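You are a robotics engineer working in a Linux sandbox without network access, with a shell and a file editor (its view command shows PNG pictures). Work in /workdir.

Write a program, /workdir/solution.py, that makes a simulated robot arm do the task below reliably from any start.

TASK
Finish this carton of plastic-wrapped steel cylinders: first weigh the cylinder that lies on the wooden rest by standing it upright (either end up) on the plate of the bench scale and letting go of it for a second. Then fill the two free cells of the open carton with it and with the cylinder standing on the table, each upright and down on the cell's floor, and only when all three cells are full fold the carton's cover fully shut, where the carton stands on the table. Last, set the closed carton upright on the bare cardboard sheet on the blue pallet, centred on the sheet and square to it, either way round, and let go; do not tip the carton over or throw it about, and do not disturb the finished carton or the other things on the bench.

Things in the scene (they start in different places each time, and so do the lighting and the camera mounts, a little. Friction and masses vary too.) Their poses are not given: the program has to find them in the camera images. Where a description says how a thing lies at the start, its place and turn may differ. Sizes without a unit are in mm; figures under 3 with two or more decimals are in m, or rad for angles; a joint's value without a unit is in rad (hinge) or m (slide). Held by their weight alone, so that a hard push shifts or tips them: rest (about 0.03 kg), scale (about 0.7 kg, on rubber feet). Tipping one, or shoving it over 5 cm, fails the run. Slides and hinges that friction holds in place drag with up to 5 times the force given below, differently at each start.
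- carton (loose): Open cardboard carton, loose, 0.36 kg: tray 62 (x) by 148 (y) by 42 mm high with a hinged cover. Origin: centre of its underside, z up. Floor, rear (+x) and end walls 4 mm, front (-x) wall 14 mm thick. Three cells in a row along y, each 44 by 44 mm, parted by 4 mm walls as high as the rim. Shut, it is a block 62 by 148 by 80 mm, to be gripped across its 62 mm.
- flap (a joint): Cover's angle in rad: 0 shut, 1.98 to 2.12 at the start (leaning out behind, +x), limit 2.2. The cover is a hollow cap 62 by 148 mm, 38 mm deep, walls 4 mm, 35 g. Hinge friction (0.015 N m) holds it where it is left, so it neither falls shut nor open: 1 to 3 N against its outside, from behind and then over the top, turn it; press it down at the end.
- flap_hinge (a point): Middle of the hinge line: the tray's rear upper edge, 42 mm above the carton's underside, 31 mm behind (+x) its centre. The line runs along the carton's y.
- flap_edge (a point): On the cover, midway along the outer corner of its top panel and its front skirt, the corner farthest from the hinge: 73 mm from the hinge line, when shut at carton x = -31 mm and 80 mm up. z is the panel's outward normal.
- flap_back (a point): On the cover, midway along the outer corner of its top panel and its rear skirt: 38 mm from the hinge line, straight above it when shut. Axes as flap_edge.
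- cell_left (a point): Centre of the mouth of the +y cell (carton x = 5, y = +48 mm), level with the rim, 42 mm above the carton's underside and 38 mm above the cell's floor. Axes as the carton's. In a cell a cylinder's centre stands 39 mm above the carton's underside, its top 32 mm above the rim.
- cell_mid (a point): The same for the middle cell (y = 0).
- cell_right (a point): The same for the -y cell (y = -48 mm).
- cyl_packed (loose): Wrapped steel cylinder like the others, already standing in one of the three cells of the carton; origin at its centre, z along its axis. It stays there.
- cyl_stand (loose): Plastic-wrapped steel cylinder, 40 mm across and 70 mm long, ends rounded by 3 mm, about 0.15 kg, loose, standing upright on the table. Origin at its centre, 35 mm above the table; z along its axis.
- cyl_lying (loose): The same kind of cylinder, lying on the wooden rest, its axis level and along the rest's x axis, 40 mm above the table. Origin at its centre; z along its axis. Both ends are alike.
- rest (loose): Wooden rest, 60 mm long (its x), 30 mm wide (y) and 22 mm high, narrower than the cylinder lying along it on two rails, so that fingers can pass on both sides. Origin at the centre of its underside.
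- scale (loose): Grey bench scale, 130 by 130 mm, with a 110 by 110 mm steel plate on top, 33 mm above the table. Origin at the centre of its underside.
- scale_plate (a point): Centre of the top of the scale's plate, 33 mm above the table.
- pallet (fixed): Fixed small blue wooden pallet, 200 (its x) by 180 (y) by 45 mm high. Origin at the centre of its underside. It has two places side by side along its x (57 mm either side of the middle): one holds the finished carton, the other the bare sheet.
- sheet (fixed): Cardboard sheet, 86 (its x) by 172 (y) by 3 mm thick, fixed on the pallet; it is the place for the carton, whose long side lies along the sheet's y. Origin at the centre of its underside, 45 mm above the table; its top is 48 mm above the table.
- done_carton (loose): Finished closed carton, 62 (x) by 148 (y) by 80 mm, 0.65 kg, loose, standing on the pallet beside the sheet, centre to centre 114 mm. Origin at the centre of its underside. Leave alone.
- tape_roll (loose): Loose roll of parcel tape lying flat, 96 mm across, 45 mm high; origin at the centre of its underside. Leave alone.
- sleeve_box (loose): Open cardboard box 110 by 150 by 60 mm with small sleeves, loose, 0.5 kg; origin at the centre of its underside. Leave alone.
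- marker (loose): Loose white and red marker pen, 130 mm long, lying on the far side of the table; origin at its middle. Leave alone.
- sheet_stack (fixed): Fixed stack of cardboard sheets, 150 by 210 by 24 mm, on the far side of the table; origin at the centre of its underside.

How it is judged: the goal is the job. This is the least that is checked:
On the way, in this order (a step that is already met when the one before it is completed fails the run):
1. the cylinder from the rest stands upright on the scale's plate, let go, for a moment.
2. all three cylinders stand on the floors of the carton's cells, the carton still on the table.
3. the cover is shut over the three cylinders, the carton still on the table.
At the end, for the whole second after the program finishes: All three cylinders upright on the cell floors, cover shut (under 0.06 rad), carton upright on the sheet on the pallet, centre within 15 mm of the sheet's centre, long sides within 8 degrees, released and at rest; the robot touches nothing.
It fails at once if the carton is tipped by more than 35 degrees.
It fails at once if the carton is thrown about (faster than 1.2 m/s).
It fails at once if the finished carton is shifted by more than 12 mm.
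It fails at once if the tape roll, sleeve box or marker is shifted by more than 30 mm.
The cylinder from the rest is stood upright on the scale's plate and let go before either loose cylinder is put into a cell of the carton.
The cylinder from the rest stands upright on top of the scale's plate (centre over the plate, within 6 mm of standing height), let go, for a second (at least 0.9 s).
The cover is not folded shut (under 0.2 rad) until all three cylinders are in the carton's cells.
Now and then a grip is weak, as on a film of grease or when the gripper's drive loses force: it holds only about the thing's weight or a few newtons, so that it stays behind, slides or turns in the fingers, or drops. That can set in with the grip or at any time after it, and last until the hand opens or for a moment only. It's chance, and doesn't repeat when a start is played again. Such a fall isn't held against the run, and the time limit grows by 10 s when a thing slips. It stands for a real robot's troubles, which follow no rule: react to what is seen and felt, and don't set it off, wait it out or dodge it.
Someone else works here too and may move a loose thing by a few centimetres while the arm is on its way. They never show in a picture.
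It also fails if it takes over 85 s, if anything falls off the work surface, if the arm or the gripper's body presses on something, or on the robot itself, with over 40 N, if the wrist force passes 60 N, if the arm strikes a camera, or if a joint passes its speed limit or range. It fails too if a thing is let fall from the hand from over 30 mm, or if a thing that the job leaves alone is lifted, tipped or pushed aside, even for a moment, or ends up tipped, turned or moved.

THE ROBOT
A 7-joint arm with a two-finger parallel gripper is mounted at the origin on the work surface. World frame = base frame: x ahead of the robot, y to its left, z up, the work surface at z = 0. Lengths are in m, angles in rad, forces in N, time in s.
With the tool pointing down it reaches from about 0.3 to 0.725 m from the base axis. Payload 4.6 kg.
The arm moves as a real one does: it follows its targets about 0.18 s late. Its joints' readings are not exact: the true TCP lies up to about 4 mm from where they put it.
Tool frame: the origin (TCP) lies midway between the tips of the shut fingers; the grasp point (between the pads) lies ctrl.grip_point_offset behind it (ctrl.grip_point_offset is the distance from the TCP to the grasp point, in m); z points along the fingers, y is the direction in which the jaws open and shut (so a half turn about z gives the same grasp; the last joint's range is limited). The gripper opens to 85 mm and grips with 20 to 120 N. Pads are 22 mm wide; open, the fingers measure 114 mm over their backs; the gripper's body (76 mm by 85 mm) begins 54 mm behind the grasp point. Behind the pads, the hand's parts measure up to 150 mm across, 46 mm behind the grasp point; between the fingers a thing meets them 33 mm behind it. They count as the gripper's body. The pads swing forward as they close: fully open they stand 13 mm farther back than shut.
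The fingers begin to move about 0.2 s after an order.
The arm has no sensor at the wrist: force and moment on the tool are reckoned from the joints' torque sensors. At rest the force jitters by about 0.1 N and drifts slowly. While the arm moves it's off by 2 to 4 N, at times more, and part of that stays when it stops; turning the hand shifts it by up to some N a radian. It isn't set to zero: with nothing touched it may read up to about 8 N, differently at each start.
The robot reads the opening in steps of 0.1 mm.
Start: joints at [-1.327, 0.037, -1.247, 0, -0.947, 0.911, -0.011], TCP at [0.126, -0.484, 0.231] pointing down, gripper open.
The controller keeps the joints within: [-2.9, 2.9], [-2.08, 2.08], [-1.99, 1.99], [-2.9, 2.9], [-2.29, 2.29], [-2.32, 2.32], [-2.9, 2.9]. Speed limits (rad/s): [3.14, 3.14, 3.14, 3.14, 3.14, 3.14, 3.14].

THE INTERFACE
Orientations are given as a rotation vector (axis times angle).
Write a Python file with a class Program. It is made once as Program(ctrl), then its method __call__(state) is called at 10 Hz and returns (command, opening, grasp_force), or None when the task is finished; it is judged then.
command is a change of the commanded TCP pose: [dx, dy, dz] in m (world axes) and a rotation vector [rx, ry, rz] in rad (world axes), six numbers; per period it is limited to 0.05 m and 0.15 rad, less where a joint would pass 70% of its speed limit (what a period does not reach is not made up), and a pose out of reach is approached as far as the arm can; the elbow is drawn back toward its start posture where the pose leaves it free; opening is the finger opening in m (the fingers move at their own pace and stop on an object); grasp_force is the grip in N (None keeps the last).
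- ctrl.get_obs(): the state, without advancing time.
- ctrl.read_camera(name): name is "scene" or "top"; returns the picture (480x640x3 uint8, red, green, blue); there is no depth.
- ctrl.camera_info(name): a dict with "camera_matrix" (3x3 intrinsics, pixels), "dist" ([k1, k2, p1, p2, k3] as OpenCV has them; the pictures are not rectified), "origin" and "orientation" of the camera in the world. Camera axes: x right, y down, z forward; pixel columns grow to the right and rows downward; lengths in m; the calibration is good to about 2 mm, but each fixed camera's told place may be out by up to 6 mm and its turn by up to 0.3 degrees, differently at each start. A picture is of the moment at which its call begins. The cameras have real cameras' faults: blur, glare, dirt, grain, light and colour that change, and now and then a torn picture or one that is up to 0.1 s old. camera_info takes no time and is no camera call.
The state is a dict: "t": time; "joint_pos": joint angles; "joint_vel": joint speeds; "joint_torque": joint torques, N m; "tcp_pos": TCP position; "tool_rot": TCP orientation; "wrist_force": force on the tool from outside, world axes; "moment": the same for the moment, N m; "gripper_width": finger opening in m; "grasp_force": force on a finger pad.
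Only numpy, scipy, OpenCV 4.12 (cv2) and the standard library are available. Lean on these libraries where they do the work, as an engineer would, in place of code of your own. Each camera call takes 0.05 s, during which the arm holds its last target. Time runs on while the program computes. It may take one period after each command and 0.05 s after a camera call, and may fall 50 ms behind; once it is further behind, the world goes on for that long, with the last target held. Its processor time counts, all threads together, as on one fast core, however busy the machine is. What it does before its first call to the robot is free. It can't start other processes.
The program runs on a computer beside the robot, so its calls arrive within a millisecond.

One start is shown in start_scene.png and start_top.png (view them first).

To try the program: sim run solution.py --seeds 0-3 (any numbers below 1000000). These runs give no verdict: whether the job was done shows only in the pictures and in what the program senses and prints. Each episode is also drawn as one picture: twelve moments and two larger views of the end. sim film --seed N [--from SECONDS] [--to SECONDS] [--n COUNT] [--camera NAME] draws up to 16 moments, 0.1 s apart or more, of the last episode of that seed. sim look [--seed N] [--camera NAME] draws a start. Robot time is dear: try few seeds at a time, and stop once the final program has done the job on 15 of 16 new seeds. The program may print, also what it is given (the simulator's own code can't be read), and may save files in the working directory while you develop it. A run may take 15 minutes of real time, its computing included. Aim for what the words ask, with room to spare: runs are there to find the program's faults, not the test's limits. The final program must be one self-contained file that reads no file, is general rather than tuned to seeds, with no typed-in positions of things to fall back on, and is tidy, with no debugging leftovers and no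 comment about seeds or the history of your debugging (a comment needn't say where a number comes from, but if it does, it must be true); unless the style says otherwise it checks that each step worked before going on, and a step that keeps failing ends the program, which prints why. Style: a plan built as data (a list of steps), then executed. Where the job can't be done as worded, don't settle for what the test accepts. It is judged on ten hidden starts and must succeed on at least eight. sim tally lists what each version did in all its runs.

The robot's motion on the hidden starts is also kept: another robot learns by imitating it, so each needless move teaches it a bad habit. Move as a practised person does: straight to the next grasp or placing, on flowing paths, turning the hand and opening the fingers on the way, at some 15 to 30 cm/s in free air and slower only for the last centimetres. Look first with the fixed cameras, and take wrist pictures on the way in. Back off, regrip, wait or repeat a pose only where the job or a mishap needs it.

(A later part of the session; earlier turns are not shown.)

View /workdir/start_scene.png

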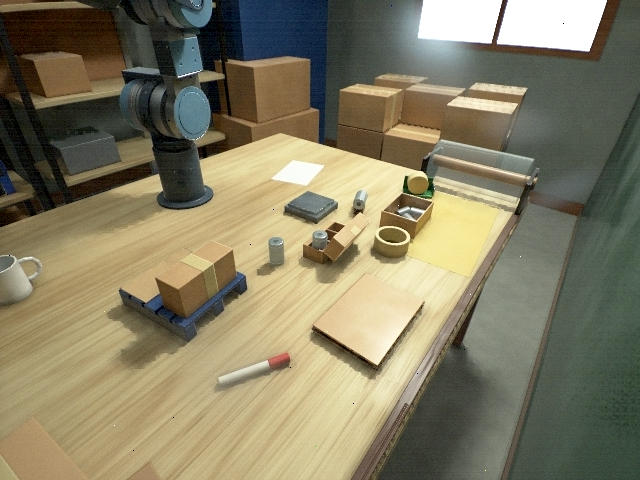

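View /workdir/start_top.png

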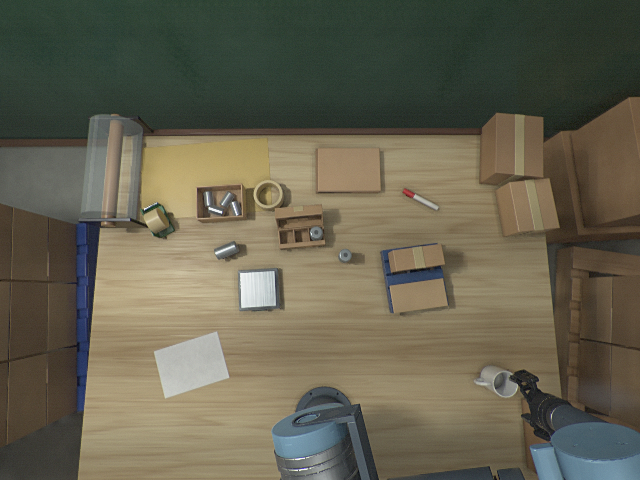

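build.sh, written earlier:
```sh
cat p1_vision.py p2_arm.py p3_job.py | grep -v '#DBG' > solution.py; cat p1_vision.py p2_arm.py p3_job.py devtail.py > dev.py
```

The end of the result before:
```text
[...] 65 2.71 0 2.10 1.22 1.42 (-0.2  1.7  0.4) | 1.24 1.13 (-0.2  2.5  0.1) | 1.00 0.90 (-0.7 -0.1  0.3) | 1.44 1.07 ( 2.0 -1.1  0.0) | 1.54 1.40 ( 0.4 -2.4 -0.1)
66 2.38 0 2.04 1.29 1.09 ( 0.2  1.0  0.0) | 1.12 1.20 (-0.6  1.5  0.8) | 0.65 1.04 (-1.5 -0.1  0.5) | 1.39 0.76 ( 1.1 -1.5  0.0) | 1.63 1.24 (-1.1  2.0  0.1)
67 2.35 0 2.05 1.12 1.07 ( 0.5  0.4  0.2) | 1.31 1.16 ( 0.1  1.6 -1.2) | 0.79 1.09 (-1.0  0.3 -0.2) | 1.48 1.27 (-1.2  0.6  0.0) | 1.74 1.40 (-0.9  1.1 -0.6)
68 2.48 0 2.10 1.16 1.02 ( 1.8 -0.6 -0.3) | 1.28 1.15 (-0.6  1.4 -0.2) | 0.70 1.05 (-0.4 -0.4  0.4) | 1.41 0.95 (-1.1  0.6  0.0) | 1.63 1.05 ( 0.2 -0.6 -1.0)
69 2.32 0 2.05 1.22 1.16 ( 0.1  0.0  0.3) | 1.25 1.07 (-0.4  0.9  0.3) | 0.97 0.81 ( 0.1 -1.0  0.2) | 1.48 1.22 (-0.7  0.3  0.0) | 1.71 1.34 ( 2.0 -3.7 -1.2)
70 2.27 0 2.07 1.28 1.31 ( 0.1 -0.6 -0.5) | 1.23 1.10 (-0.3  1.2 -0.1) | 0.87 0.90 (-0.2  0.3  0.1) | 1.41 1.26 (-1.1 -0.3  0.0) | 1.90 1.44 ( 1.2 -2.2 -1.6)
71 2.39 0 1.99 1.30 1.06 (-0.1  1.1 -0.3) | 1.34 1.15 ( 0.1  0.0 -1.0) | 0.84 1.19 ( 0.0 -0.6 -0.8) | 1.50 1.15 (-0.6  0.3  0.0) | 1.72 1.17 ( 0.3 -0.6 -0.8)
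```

```bash
cd /workdir && cat p3_job.py
```

```bash
cd /workdir && cat p2_arm.py; cat build.sh inj.py devtail.py
```

```bash
cd /workdir && cat p1_vision.py
```

```text


# ---------------------------------------------------------------- the job

PICK_LEAN = 0.66           # lean of the hand on a lying cylinder; the rest of the quarter turn follows
MOST_LEAN = 0.95
CYL_GRIP_Z = 0.032         # grasp point above a standing cylinder's centre
CARTON_GRIP_Z = 0.0472     # deep enough for the pads to hold the tray as well as the cover
CYL_FORCE, CARTON_FORCE = 40.0, 62.0
YIELDING_FORCE = 22.0      # a grip that slides before a collision gets hard
TRAVEL_Z = 0.065           # above the tape roll and the sleeve box
WEIGH_TIME = 1.2
SHUT = 0.12                # a cover seen below this angle counts as down
RETRIES = 3
TO_WEIGH, FROM_TABLE = "cylinder from the rest", "cylinder from the table"


@dataclass(frozen=True)
class Step:
    action: str
    thing: str


def make_plan(job):
    """The steps that are still to do, from how things are known to be."""
    plan = []
    for name, cylinder in job.loose.items():
        unweighed = name == TO_WEIGH and not job.weighed
        if job.holding == name:
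            actions = ["stand_on_scale", "weigh"]
        elif not cylinder.upright:
            actions = ["grip_lying", "stand_on_scale", "weigh"]
        elif unweighed and job.on_plate(cylinder):
            actions = ["weigh"]
        elif unweighed:
            actions = ["grip_standing", "stand_on_scale", "weigh"]
        else:
            actions = []
        plan += [Step(action, name) for action in actions + ["grip_standing", "put_in_cell"]]
    if job.carton.cover > SHUT:
        plan.append(Step("fold_cover", "carton"))
    if not job.on_sheet():
        plan += [Step("grip_carton", "carton"), Step("set_on_sheet", "carton")]
    return plan + [Step("withdraw", "carton")]


class Job:
    """What is known about the bench, and the steps as generators of commands."""

    def __init__(self, ctrl, arm):
        self.ctrl, self.arm = ctrl, arm
        self.cameras = {name: Camera(ctrl.camera_info(name)) for name in ("top", "scene")}
        self.weighed = False
        self.failures = Counter()
        self.holding = None    # name of the thing in the hand
        self.grip = None       # its origin in the hand's axes, and its lean from the hand

    def run(self):
        yield from self.survey_bench()
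        plan = make_plan(self)
        while plan:
            step = plan.pop(0)
            try:
                yield from getattr(self, step.action)(step.thing)
            except Mishap as mishap:
                self.report(f"{step.action} ({step.thing}) failed: {mishap}")
                self.failures[step] += 1
                if self.failures[step] > RETRIES:
                    raise Mishap(f"{step.action} keeps failing") from mishap
                yield from self.recover(step.thing, mishap)
                plan = make_plan(self)
        self.report("done")

    def survey_bench(self):
        for _ in range(RETRIES):
            self.first_views = [
                View(camera, np.median([self.ctrl.read_camera(name) for _ in range(3)], axis=0).astype(np.uint8))
                for name, camera in self.cameras.items()]
            try:
                self.pallet, self.scale, self.carton, standing, lying = survey(*self.first_views)
                break
            except Mishap as mishap:
                self.report(mishap)
                yield from self.arm.wait(0.5)
        else:
            raise Mishap("the things on the bench cannot be made out")
        self.first_scale, self.rest = self.scale, Rest(lying.pos, yaw=lying.pose[3])
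        self.loose = {TO_WEIGH: lying, FROM_TABLE: standing}
        yield from self.arm.wait(PERIOD)

    def report(self, text):
        print(f"{self.arm.time:.1f} s: {text}")

    # ------------------------------------------------------------ what is known

    def things(self, *without):
        """Everything known on the bench, but for the things of the given names."""
        known = {"pallet": self.pallet, "scale": self.scale, "carton": self.carton, "rest": self.rest, **self.loose}
        return [thing for name, thing in known.items() if name not in (*without, self.holding)]

    def thing(self, name):
        return self.loose[name] if name in self.loose else getattr(self, name)

    def update(self, name, thing):
        if name in self.loose:
            self.loose[name] = thing
        else:
            setattr(self, name, thing)

    def on_plate(self, cylinder):
        local = (cylinder.pos - self.scale.pos) @ self.scale.rot
        return cylinder.upright and np.abs(local[:2]).max() < 0.045 and local[2] > PLATE_Z + 0.02

    def on_sheet(self):
        off = np.linalg.norm(self.carton.pos - self.pallet.at(Pallet.sheet))
        return off < 0.01 and abs(np.sin(self.carton.pose[3] - self.pallet.pose[3])) < 0.09

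    def cell_of(self, cylinder):
        """The free cell that a cylinder stands in, or None."""
        return next((cell for cell in self.carton.free_cells
                     if np.linalg.norm(cylinder.pos - self.carton.cylinder_in(cell).pos) < 0.008), None)

    def carton_yaw(self):
        return jaw_yaw(self.carton.pose[3], self.carton.pos)

    def held(self, pose=None):
        """The held thing, for the hand where it is or at another pose."""
        pose = self.arm.pose if pose is None else pose
        thing, (offset, lean) = self.thing(self.holding), self.grip
        return thing.moved_to(np.r_[pose[:3] + axes_of(pose) @ offset, pose[3], pose[4] + lean, thing.pose[5]])

    def take(self, name, origin, lean):
        """Note how a thing sits in the hand; the jaws have centred it."""
        pose = self.arm.pose
        self.holding = name
        self.grip = (origin - pose[:3]) @ axes_of(pose) * (0, 1, 1), lean - pose[4]

    def upright_at(self, origin, yaw, grip=None):
        """The hand pose that has the held thing upright at this place."""
        offset, lean = grip or self.grip
        pose = np.r_[origin, yaw, np.clip(-lean, -MOST_LEAN, MOST_LEAN)]
        return shifted(pose, -axes_of(pose) @ offset)

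    # ------------------------------------------------------------ looking

    def look(self, *names):
        blockers = self.arm.solids()
        return [View(self.cameras[name], self.ctrl.read_camera(name), blockers) for name in names or ["scene"]]

    def find_moved(self, name, views):
        """The thing at a clearly better place than the known one, or None."""
        thing, others = self.thing(name), self.things(name) + ([self.held()] if self.holding else [])
        here = refine(thing, views, others)
        if here.seen < 0.45:
            views = views + self.look("top")
            here = refine(thing, views, others)
        if here.seen < 0.25 or here.score > 0.9 * thing.score:
            return None
        there = refine(search(thing, views, others, slide(thing, 0.06, 0.32), 1), views, others)
        clearly = there.score > max(1.25 * here.score, 0.55 * thing.score, 0.5) and there.seen > 0.25
        return there if clearly and np.linalg.norm((there.pose - thing.pose)[:5] * METRIC) > 0.004 else None

    def find_slipped(self, views):
        """The held thing, slid or turned between the pads, if that clearly fits better; or None."""
        expected, others = self.held(), self.things()
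        here = search(expected, views, others, slide(expected, 0.006, step=0.002))
        if here.seen < 0.45:
            views = views + self.look("top")
            here = search(expected, views, others, slide(expected, 0.006, step=0.002))
        if here.seen < 0.3:
            return None
        across = along(np.cross(Z, expected.rot[:, 0]))
        freedoms = [(across, 0.016, 0.004), (MOVE_Z, 0.02, 0.004), (MOVE_LEAN, 0.15, 0.15)]
        leans = span(1.35 if self.holding in self.loose else 0.0, 0.45)
        there = best_of(search(expected.moved_to(expected.pose + lean * MOVE_LEAN - 0.01 * MOVE_Z),
                               views, others, freedoms) for lean in leans)
        there = search(there, views, others, slide(there, 0.002, step=0.002))
        there.pose[4] = expected.pose[4] + (there.pose[4] - expected.pose[4] + np.pi / 2) % np.pi - np.pi / 2
        change = there.pose - expected.pose
        matters = change[2] < -0.006 or abs(change[4]) > 0.3
        print("slipratio %.2f %.2f" % (here.score, there.score), change[[2, 4]].round(3)) if there.score > 1.2 * here.score else 0 #DBG
        return there if matters and there.score > max(1.35 * here.score, 0.75) and there.seen > 0.3 else None

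    def noticed_change(self, name, views):
        """Update a thing that was moved or has slipped. A second picture must agree with the first."""
        def find(views):
            return self.find_slipped(views) if name == self.holding else self.find_moved(name, views)

        first = find(views)
        second = first and find(self.look())
        if not second or np.linalg.norm(first.pos - second.pos) > (0.02 if name == self.holding else 0.004):
            return False
        if name == self.holding:
            self.report(f"the {name} has shifted in the fingers")
            self.take(name, second.pos, second.pose[4])
        else:
            self.report(f"the {name} has been moved")
            self.update(name, second)
        return True

    def tracker(self, names, goal, until=0.02):
        """A watch for Arm.follow that keeps the path's end at goal() while the named things shift."""
        due, start = self.arm.time + 0.3, self.arm.pose

        def watch(left):
            nonlocal due
            if self.holding and self.arm.grip_is_weak and np.linalg.norm(self.arm.pose[:3] - start[:3]) < 0.015:
                raise WeakGrip("the grip is weak")
            if not until < left < 0.35 or self.arm.time < due:
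                return None
            due = self.arm.time + (0.2 if left < 0.14 else 0.45)
            views = self.look()
            changes = [self.noticed_change(name, views) for name in names
                       if name not in self.loose or name != self.holding or left < 0.12]
            return goal() if any(changes) else None

        return watch

    def find_cylinder(self, name):
        """Look for a cylinder wherever it may have come to rest. Returns None if it does not show."""
        views, others = self.look("top", "scene"), self.things(name, "rest")
        carton, last = self.carton, self.loose[name]

        def resting(place, level, reach):
            lying = [Cylinder(place, level + CYL_RADIUS, yaw, np.pi / 2) for yaw in np.arange(6) * np.pi / 6]
            return [(c, slide(c, reach, 0.24)) for c in [Cylinder(place, level + CYL_HALF)] + lying]

        guesses = [(last, slide(last, 0.008, 0.16))] + resting(self.scale.pos, PLATE_Z, 0.052)
        for cell in carton.free_cells:
            inside = carton.cylinder_in(cell)
            guesses += [(inside, slide(inside, 0.002, step=0.002))] + resting(inside.pos, RIM_Z, 0.024)
        solids = [solid for other in others if other is not carton for solid in other.solids()]
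        solids += carton.solids()[1:]
        for place in new_steel(views, self.first_views, solids):
            guesses += resting(place, 0.0, 0.028)
        found = [search(guess, views, others, freedoms, 1) for guess, freedoms in guesses]
        found = [c for c in found if min(solid.distance(c.pos[None])[0] for solid in solids) > 0.014]
        found = [refine(c, views, others) for c in sorted(found, key=lambda c: -c.score)[:10]]

        def merit(c):
            """Edges that were there from the start speak against a place, unless it is the old one."""
            old = 0.0
            if np.linalg.norm(c.pos - last.pos) > 0.02:
                on_scale = np.linalg.norm((c.pos - self.scale.pos)[:2]) < 0.085
                then = c.moved_to(c.pose + on_scale * along(self.first_scale.pos - self.scale.pos))
                old = max(0.0, search(then, self.first_views, [], slide(c, 0.002, step=0.002), 0).score)
            return (c.score - old) * c.seen ** 0.3

        best = max((c for c in found if c.seen > 0.2), key=merit, default=None)
        print("merit", [(c.pos.round(2).tolist(), round(float(c.score), 2), round(float(merit(c)), 2)) for c in found[:1] + found[4:6] + [best] if c]) #DBG
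        on_open_table = best and best.pose[2] <= CYL_HALF and np.linalg.norm(best.pos - last.pos) > 0.02
        return best if best and merit(best) > (0.72 if on_open_table else 0.45) else None

    def find_carton(self, near):
        """Look for the full carton on the table, on the pallet or leaning across the pallet's edge."""
        views, others = self.look("top", "scene"), self.things("carton")
        stances = [(0.0, 0.0), (SHEET_Z, 0.0)] + [(0.074 * abs(np.sin(lean)), lean) for lean in (-0.55, -0.35, 0.35, 0.55)]
        covers = [self.carton.cover] if self.loose else [0.0, 0.3, 0.7, 1.2, 1.7, COVER_OPEN]
        found = []
        for (z, lean), cover in [(s, covers[0]) for s in stances] + list(product(stances[:2], covers[1:])):
            guess = self.carton.moved_to([*near[:2], z, near[3], lean, cover])
            guess = search(guess, views, others, slide(guess, 0.05, 0.3, 0.005), 1)
            freedoms = slide(guess, 0.004, 0.04, 0.004) + [(MOVE_COVER, 0.21, 0.07)]
            if lean:
                freedoms.append((MOVE_LEAN + 0.07 * np.sign(lean) * MOVE_Z, 0.1, 0.05))
            found.append(refine(search(guess, views, others, freedoms, 2), views, others))
        carton = max(found, key=lambda c: c.score * c.seen ** 0.3 * (0.85 if c.pose[4] or c.cover > SHUT else 1))
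        return carton if carton.score > 0.4 else None

    # ------------------------------------------------------------ moving

    def clearance(self, poses, *without):
        """For each pose, the least distance of the hand and its load from the things on the bench."""
        solids = hand_solids(np.zeros(5), max(self.arm.opening, self.arm.held_width or 0))
        if self.holding:
            solids += self.held(np.zeros(5)).solids()[:2]
        local = np.concatenate([solid.points(4) for solid in solids])
        points = np.concatenate([pose[:3] + local @ axes_of(pose).T for pose in poses])
        gaps = [solid.distance(points) for thing in self.things(*without) for solid in thing.solids()]
        return np.min(gaps, axis=0).reshape(len(poses), -1).min(1)

    def route(self, goal, lift, drop, detours=()):
        """Straight up by lift, over or around whatever is in the way, and straight down by drop."""
        start = self.arm.target
        a, b = shifted(start, lift * Z), shifted(goal, drop * Z)
        via = []
        if abs(heading(a) - heading(b)) > 1.2:
            middle = (heading(a) + heading(b)) / 2
            via = [np.array([0.5 * np.cos(middle), 0.5 * np.sin(middle), max(a[2], b[2])])]
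        leave = Z if lift else unit((via[0] if via else b[:3]) - a[:3] + 1e-6 * Z)
        options = [(points, rise) for rise in (0, 0.02) for points in (via, *detours)]
        options += [(via, rise) for rise in (0.04, 0.06, 0.09, 0.12, 0.16)]
< truncated lines 293-367 >
...s[0]
        yield from self.reach_for(name, lambda: self.lying_grasp(name, side, outward), 0.06,
                                  0.09 if on_rest else 0.022)
        yield from self.arm.close_on(2 * CYL_RADIUS, CYL_FORCE)
        self.take(name, self.loose[name].pos, side * np.pi / 2)

    def stand_on_scale(self, name):
        yaw = self.stand_yaw(name, self.arm.target[3], self.grip)[1]

        def goal():
            return self.upright_at(self.scale.at((PLATE_Z + CYL_HALF - 0.016) * Z), yaw)

        path = Path(*self.route(goal(), self.lift_needed(), 0.045), slow=[(0.026, 0, 0.015)])
        if not (yield from self.arm.follow(path, self.tracker(["scale", name], goal, 0.03), feel=0.04)):
            raise Mishap("the scale's plate was not felt")
        cylinder = yield from self.release(FULLY_OPEN)
        self.loose[name] = cylinder.moved_to([*cylinder.pos[:2], PLATE_Z + CYL_HALF, 0, 0, 0])

    def weigh(self, name):
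        """Leave the cylinder alone on the plate, while the open hand swings upright around it."""
        end = self.arm.time + WEIGH_TIME
        self.arm.opening = FULLY_OPEN
        yield from self.reach_for(name, lambda: self.standing_grasp(name), 0.035)
        yield from self.arm.settle(0.006)
        expected = self.loose[name]
        seen = search(expected, self.look(), self.things(name), slide(expected, 0.012))
        if seen.score < 0.58:
            seen = self.find_cylinder(name)
        if not (seen and self.on_plate(seen)):
            raise Mishap("it does not stand on the plate")
        if np.linalg.norm(seen.pos - expected.pos) < 0.014:
            self.arm.relocate(0.7 * (seen.pos - expected.pos))
        self.loose[name] = seen
        yield from self.arm.wait(end - self.arm.time)
        self.weighed = True

    def grip_standing(self, name):
        self.arm.open_above(CARTON_TOP + 0.005, FULLY_OPEN)
        yield from self.reach_for(name, lambda: self.standing_grasp(name), 0.035)
        yield from self.arm.close_on(2 * CYL_RADIUS, CYL_FORCE)
        self.take(name, self.loose[name].pos, 0.0)
        expected = self.held()
        seen = search(expected, self.look(), self.things(), [(along(expected.rot[:, 0]), 0.008, 0.002)])
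        if seen.score > 0.55:
            self.arm.relocate(seen.pos - expected.pos)

    def put_in_cell(self, name):
        arm, eye = self.arm, self.cameras["scene"].eye
        cell = max(self.carton.free_cells, key=lambda c: np.linalg.norm(self.carton.at(CELLS[c]) - eye))

        def over_cell(bottom=0.082):
            return self.upright_at(self.carton.at(CELLS[cell] + (bottom + CYL_HALF) * Z), self.carton_yaw())

        path = Path(*self.route(over_cell(), self.lift_needed(), 0.004))
        yield from arm.follow(path, self.tracker(["carton"], over_cell, 0.05))
        for catches, nudge in enumerate((0.0, 0.0, 0.0035, -0.0035)):
            yield from self.line_up(name, over_cell, height_known=catches > 0)
            aside = nudge * unit((arm.pose[:3] - eye) * (1, 1, 0))
            mouth, floor = (shifted(over_cell(z), aside) for z in (RIM_Z + 0.02, FLOOR_Z + 0.002))
            way_in = Path(straight(arm.target, mouth), straight(mouth, floor), speed=0.13,
                          slow=[(0.04, 0.032, 0.018), (0.003, 0, 0.02)])
            yield from arm.follow(way_in, feel=0.056, touch=7.0)
            bottom = self.held().pose[2] - CYL_HALF
            print("bottom", round(bottom * 1e3, 1), (arm.free_forces[-1] - arm.free_forces[0]).round(1)) #DBG
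            if bottom < FLOOR_Z + 0.012:
                break
            self.report(f"the {name} caught on the rim")
            if bottom > RIM_Z - 0.008:
                self.grip[0][2] += RIM_Z - 0.001 - bottom
            yield from arm.follow(Path(straight(arm.target, over_cell())))
        else:
            raise Mishap("it does not go into the cell")
        firm = not arm.grip_is_weak
        self.loose[name] = yield from self.release(0.052)
        if not firm:
            raise Mishap("the grip was weak, so it may not have gone down with the hand")
        self.count_in(name, cell)

    def count_in(self, name, cell):
        del self.loose[name]
        self.carton.filled += (cell,)

    def line_up(self, name, over_cell, height_known):
        """Measure the carton and the cylinder above it in the same picture.

        One camera cannot tell higher from farther, so unless the cylinder's height has been
        felt, an error of that kind is shared between the two.
        """
        for _ in range(RETRIES):
            yield from self.arm.settle(0.002)
            views = self.look()
            if not any([self.noticed_change(thing, views) for thing in ("carton", name)]):
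                break
            if abs(self.grip[1]) > 0.3 or -self.grip[0][2] < CYL_GRIP_Z - 0.012:
                raise Mishap("it sits badly in the fingers")
            yield from self.arm.follow(Path(straight(self.arm.target, over_cell())))
        expected = self.held()
        self.carton = refine(self.carton, views, self.things("carton") + [expected], cover=0.04)
        sight = expected.pos - views[0].camera.eye
        away = unit(sight * (1, 1, 0))
        slope = -sight[2] / (sight @ away)
        seen = search(expected, views, self.things(),
                      [(along(np.cross(Z, away)), 0.006, 0.002), (MOVE_Z, 0.008, 0.002)], 4)
        if seen.score > 0.5 and seen.seen > 0.25:
            error = seen.pos - expected.pos
            farther = error[2] / slope
            if not height_known:
                farther = np.clip(0.35 * farther, -0.002, 0.002)
            print("hover", (error * 1e3).round(1), round(seen.score, 2)) #DBG
            self.arm.relocate(error * (1, 1, 0) + farther * away)
            self.grip[0][2] += error[2] - farther * slope

    def fold_pose(self, angle):
        """The hand with the shut fingers' leading corner against the cover at this angle.

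        The corner creeps toward the cover's outer edge as it goes, so that friction helps.
        """
        inset = np.interp(angle, (0, COVER_OPEN), (0.009, 0.02))
        if angle > np.pi / 2:
            corner = turn(Y, angle) @ (-0.062, 0, 0.038) - inset * Z
        else:
            corner = turn(Y, angle) @ (inset - 0.062, 0, 0.038)
        place = self.carton.at(HINGE + corner + 0.010 * X) + self.arm.grip_offset * Z
        return np.r_[place, self.carton_yaw(), 0]

    def fold_cover(self, name):
        arm = self.arm

        def behind():
            outward = self.carton.rot @ turn(Y, min(self.carton.cover, np.pi / 2))[:, 2]
            return shifted(self.fold_pose(self.carton.cover), 0.014 * outward)

        if self.pallet.solids()[1].distance(behind()[None, :3])[0] < 0.035:
            raise Mishap("there is no room behind the cover")
        arm.open_above(self.carton.pos[2] + CARTON_TOP + 0.01, 0.0)
        path = Path(*self.route(behind(), self.lift_needed(), 0.035))
        yield from arm.follow(path, self.tracker([name], behind), fingers_by=0.04)
        arc = [self.fold_pose(angle) for angle in np.linspace(self.carton.cover, 0, 40)]
        path = Path([arm.target], arc, straight(arc[-1], shifted(arc[-1], -0.007 * Z)),
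                    slow=[(0.011, 0, CREEP)], speed=0.13)
        if not (yield from arm.follow(path, feel=0.009, touch=8.0)):
            raise Mishap("the cover was not felt to come down")
        error = arc[-1][2] - arm.touched_at[2]
        if abs(error) > 0.007:
            raise Mishap("the cover does not shut")
        arm.relocate(error * Z)
        self.carton.pose[5] = 0.0

    def grip_carton(self, name):
        arm = self.arm

        def goal(height=0.0):
            carton, yaw = self.carton, self.carton_yaw()
            return np.r_[carton.at((CARTON_GRIP_Z + height) * Z), yaw, carton.pose[4] * np.cos(yaw - carton.pose[3])]

        arm.opening = FULLY_OPEN
        yield from arm.follow(Path(*self.route(goal(0.06), min(self.lift_needed(), 0.005), 0.0)))
        yield from arm.opened(0.07)
        views, others = self.look(), self.things(name)
        self.carton = refine(search(self.carton, views, others, slide(self.carton, 0.052, 0.3)), views, others, 0.2)
        if self.carton.cover > SHUT:
            raise Mishap("the cover stands open")
        path = Path(straight(arm.target, goal(0.052)), straight(goal(0.052), goal()), slow=[(0.05, 0, 0.08)])
        if (yield from arm.follow(path, self.tracker([name], goal), feel=0.06, touch=7.0)):
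            raise Mishap("the fingers came down on something")
        yield from arm.close_on(2 * CARTON_HALF[0], CARTON_FORCE)
        self.take(name, self.carton.pos, goal()[4])

    def set_on_sheet(self, name):
        arm, centre = self.arm, self.pallet.at(Pallet.sheet)

        def goal():
            return self.upright_at(centre - 0.006 * Z, jaw_yaw(self.pallet.pose[3], centre))

        def watch(left):
            footprint = self.held().solids()[0].points(4) * (1, 1, 0)
            if arm.grip_is_weak and self.pallet.solids()[0].distance(footprint).min() > 0.025:
                raise WeakGrip("the grip is weak")
            return track(left)

        lane = self.pallet.rot[:, 1] * np.sign(self.pallet.rot[:, 1] @ (self.carton.pos - centre))
        detours = [[goal()[:3] + out * lane + 0.04 * Z] for out in (0.12, 0.18, 0.24)]
        track = self.tracker([name], goal)
        path = Path(*self.route(goal(), max(0.02, 0.04 - self.carton.pos[2]), 0.024, detours),
                    speed=0.22, slow=[(0.024, 0, 0.05), (0.008, 0, CREEP)])
        touched = yield from arm.follow(path, watch, feel=0.024, touch=14.0)
        print("sheet", touched, self.held(arm.touched_at).pose[2].round(4)) #DBG
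        ajar = touched and self.held(arm.touched_at).pose[2] > SHEET_Z + 0.003
        carton = yield from self.release(0.08)
        self.carton = carton.moved_to([*carton.pos[:2], SHEET_Z, carton.pose[3], 0, 0.15 * ajar])
        if ajar:
            self.report("the carton came down early, so its cover is pressed once more")
            yield from self.fold_cover(name)

    def withdraw(self, name):
        arm = self.arm
        rise = max(0.005, SHEET_Z + CARTON_TOP + 0.038 - arm.target[2])
        yield from arm.follow(Path(straight(arm.target, shifted(arm.target, rise * Z))))
        yield from arm.settle(0.01)
        views = self.look("top", "scene")
        self.noticed_change(name, views)
        self.carton = refine(self.carton, views, self.things(name), cover=0.16)
        print("final", ((self.carton.pos - self.pallet.at(Pallet.sheet)) * 1e3).round(1), np.sin(self.carton.pose[3] - self.pallet.pose[3]).round(3), self.carton.cover.round(3), round(self.carton.score, 2), round(self.carton.seen, 2)) #DBG
        if self.carton.score < 0.35 or not self.on_sheet() or self.carton.cover > SHUT:
            raise Mishap("it does not stand shut and square on the sheet")

    # ------------------------------------------------------------ after a mishap

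    def put_down(self):
        """Lower the held thing to the level that it was taken from, and let go."""
        arm, name = self.arm, self.holding
        arm.grip_force = YIELDING_FORCE
        yield from arm.command(arm.pose)
        depth = self.held(arm.target).pose[2] - self.thing(name).pose[2]
        try:
            if depth > 0.001:
                path = Path(straight(arm.target, shifted(arm.target, -depth * Z)), speed=0.06, slow=[(0.008, 0, CREEP)])
                yield from arm.follow(path, feel=depth)
        except Mishap as mishap:
            self.report(mishap)
        yield from self.release(FULLY_OPEN)

    def recover(self, name, mishap):
        """Make the hand safe, and find the thing again."""
        arm = self.arm
        put_back = arm.held_width and (name == "carton" or isinstance(mishap, WeakGrip))
        if put_back:
            yield from self.put_down()
        elif arm.held_width:
            return
        near, last, self.holding = arm.pose.copy(), self.thing(name), None
        if not put_back:
            yield from arm.command(arm.pose)
            yield from self.rise(0.13)
        if name != "carton":
            self.noticed_change("carton", self.look())

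        def find():
            return self.find_carton(near) if name == "carton" else self.find_cylinder(name)

        found = find()
        if not found or np.linalg.norm(found.pos - last.pos) > 0.012 and self.cell_of(found) is None:
            for radius in (0.15, 0.3):
                yield from self.stand_aside(near[:3], radius)
                found = find()
                for _ in range(8 if found else 0):   # until two looks agree: it may still be rolling
                    yield from arm.wait(0.2)
                    before, found = found, find()
                    if not found or np.linalg.norm(found.pos - before.pos) < 0.003:
                        break
                if found:
                    break
        if not found:
            raise Mishap(f"cannot find the {name} again")
        if not within_reach(found.pos):
            raise Mishap(f"the {name} has ended up out of reach")
        print("found", found.pose.round(3), round(found.score, 2), round(found.seen, 2)) #DBG
        self.update(name, found)
        if name in self.loose and self.cell_of(found) is not None:
            self.count_in(name, self.cell_of(found))

    def rise(self, height):
        """Lift the empty hand clear of everything, open it and turn it upright."""
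        start = self.arm.target
        up = shifted(start, max(self.lift_needed(), height - start[2], 0.005) * Z)
        self.arm.open_above(up[2] - 0.04, FULLY_OPEN)
        yield from self.arm.follow(Path(straight(start, up), straight(up, up * (1, 1, 1, 1, 0))))
        yield from self.arm.settle(0.005)

    def stand_aside(self, place, radius):
        """Swing the arm about its base, no farther than needed for the top camera to see around a place."""
        yield from self.rise(0.18)
        arm, eye = self.arm, self.cameras["top"].eye
        around = place * (1, 1, 0) + grid(span(radius, radius / 2), span(radius, radius / 2), [0.03])

        def cost(swing):
            solids = arm_solids(arm.state["joint_pos"] + swing * np.eye(7)[0])
            return np.any([solid.hides(around, eye) for solid in solids], axis=0).sum() + abs(swing)

        swing = min((s for s in span(2.0, 0.1) if -1.3 < heading(arm.target) + s < 1.1), key=cost, default=0.0)
        arc = [np.r_[turn(Z, s) @ arm.target[:3], arm.target[3] + s, 0] for s in np.linspace(0, swing, 40)]
        yield from arm.follow(Path(arc))
        yield from arm.settle(0.01)


class Program:
    def __init__(self, ctrl):
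        self.arm = Arm(ctrl.grip_point_offset)
        self.commands = Job(ctrl, self.arm).run()

    def __call__(self, state):
        self.arm.sense(state)
        try:
            return next(self.commands, None)
        except Mishap as mishap:
            print(f"Giving up: {mishap}")
            return None
```

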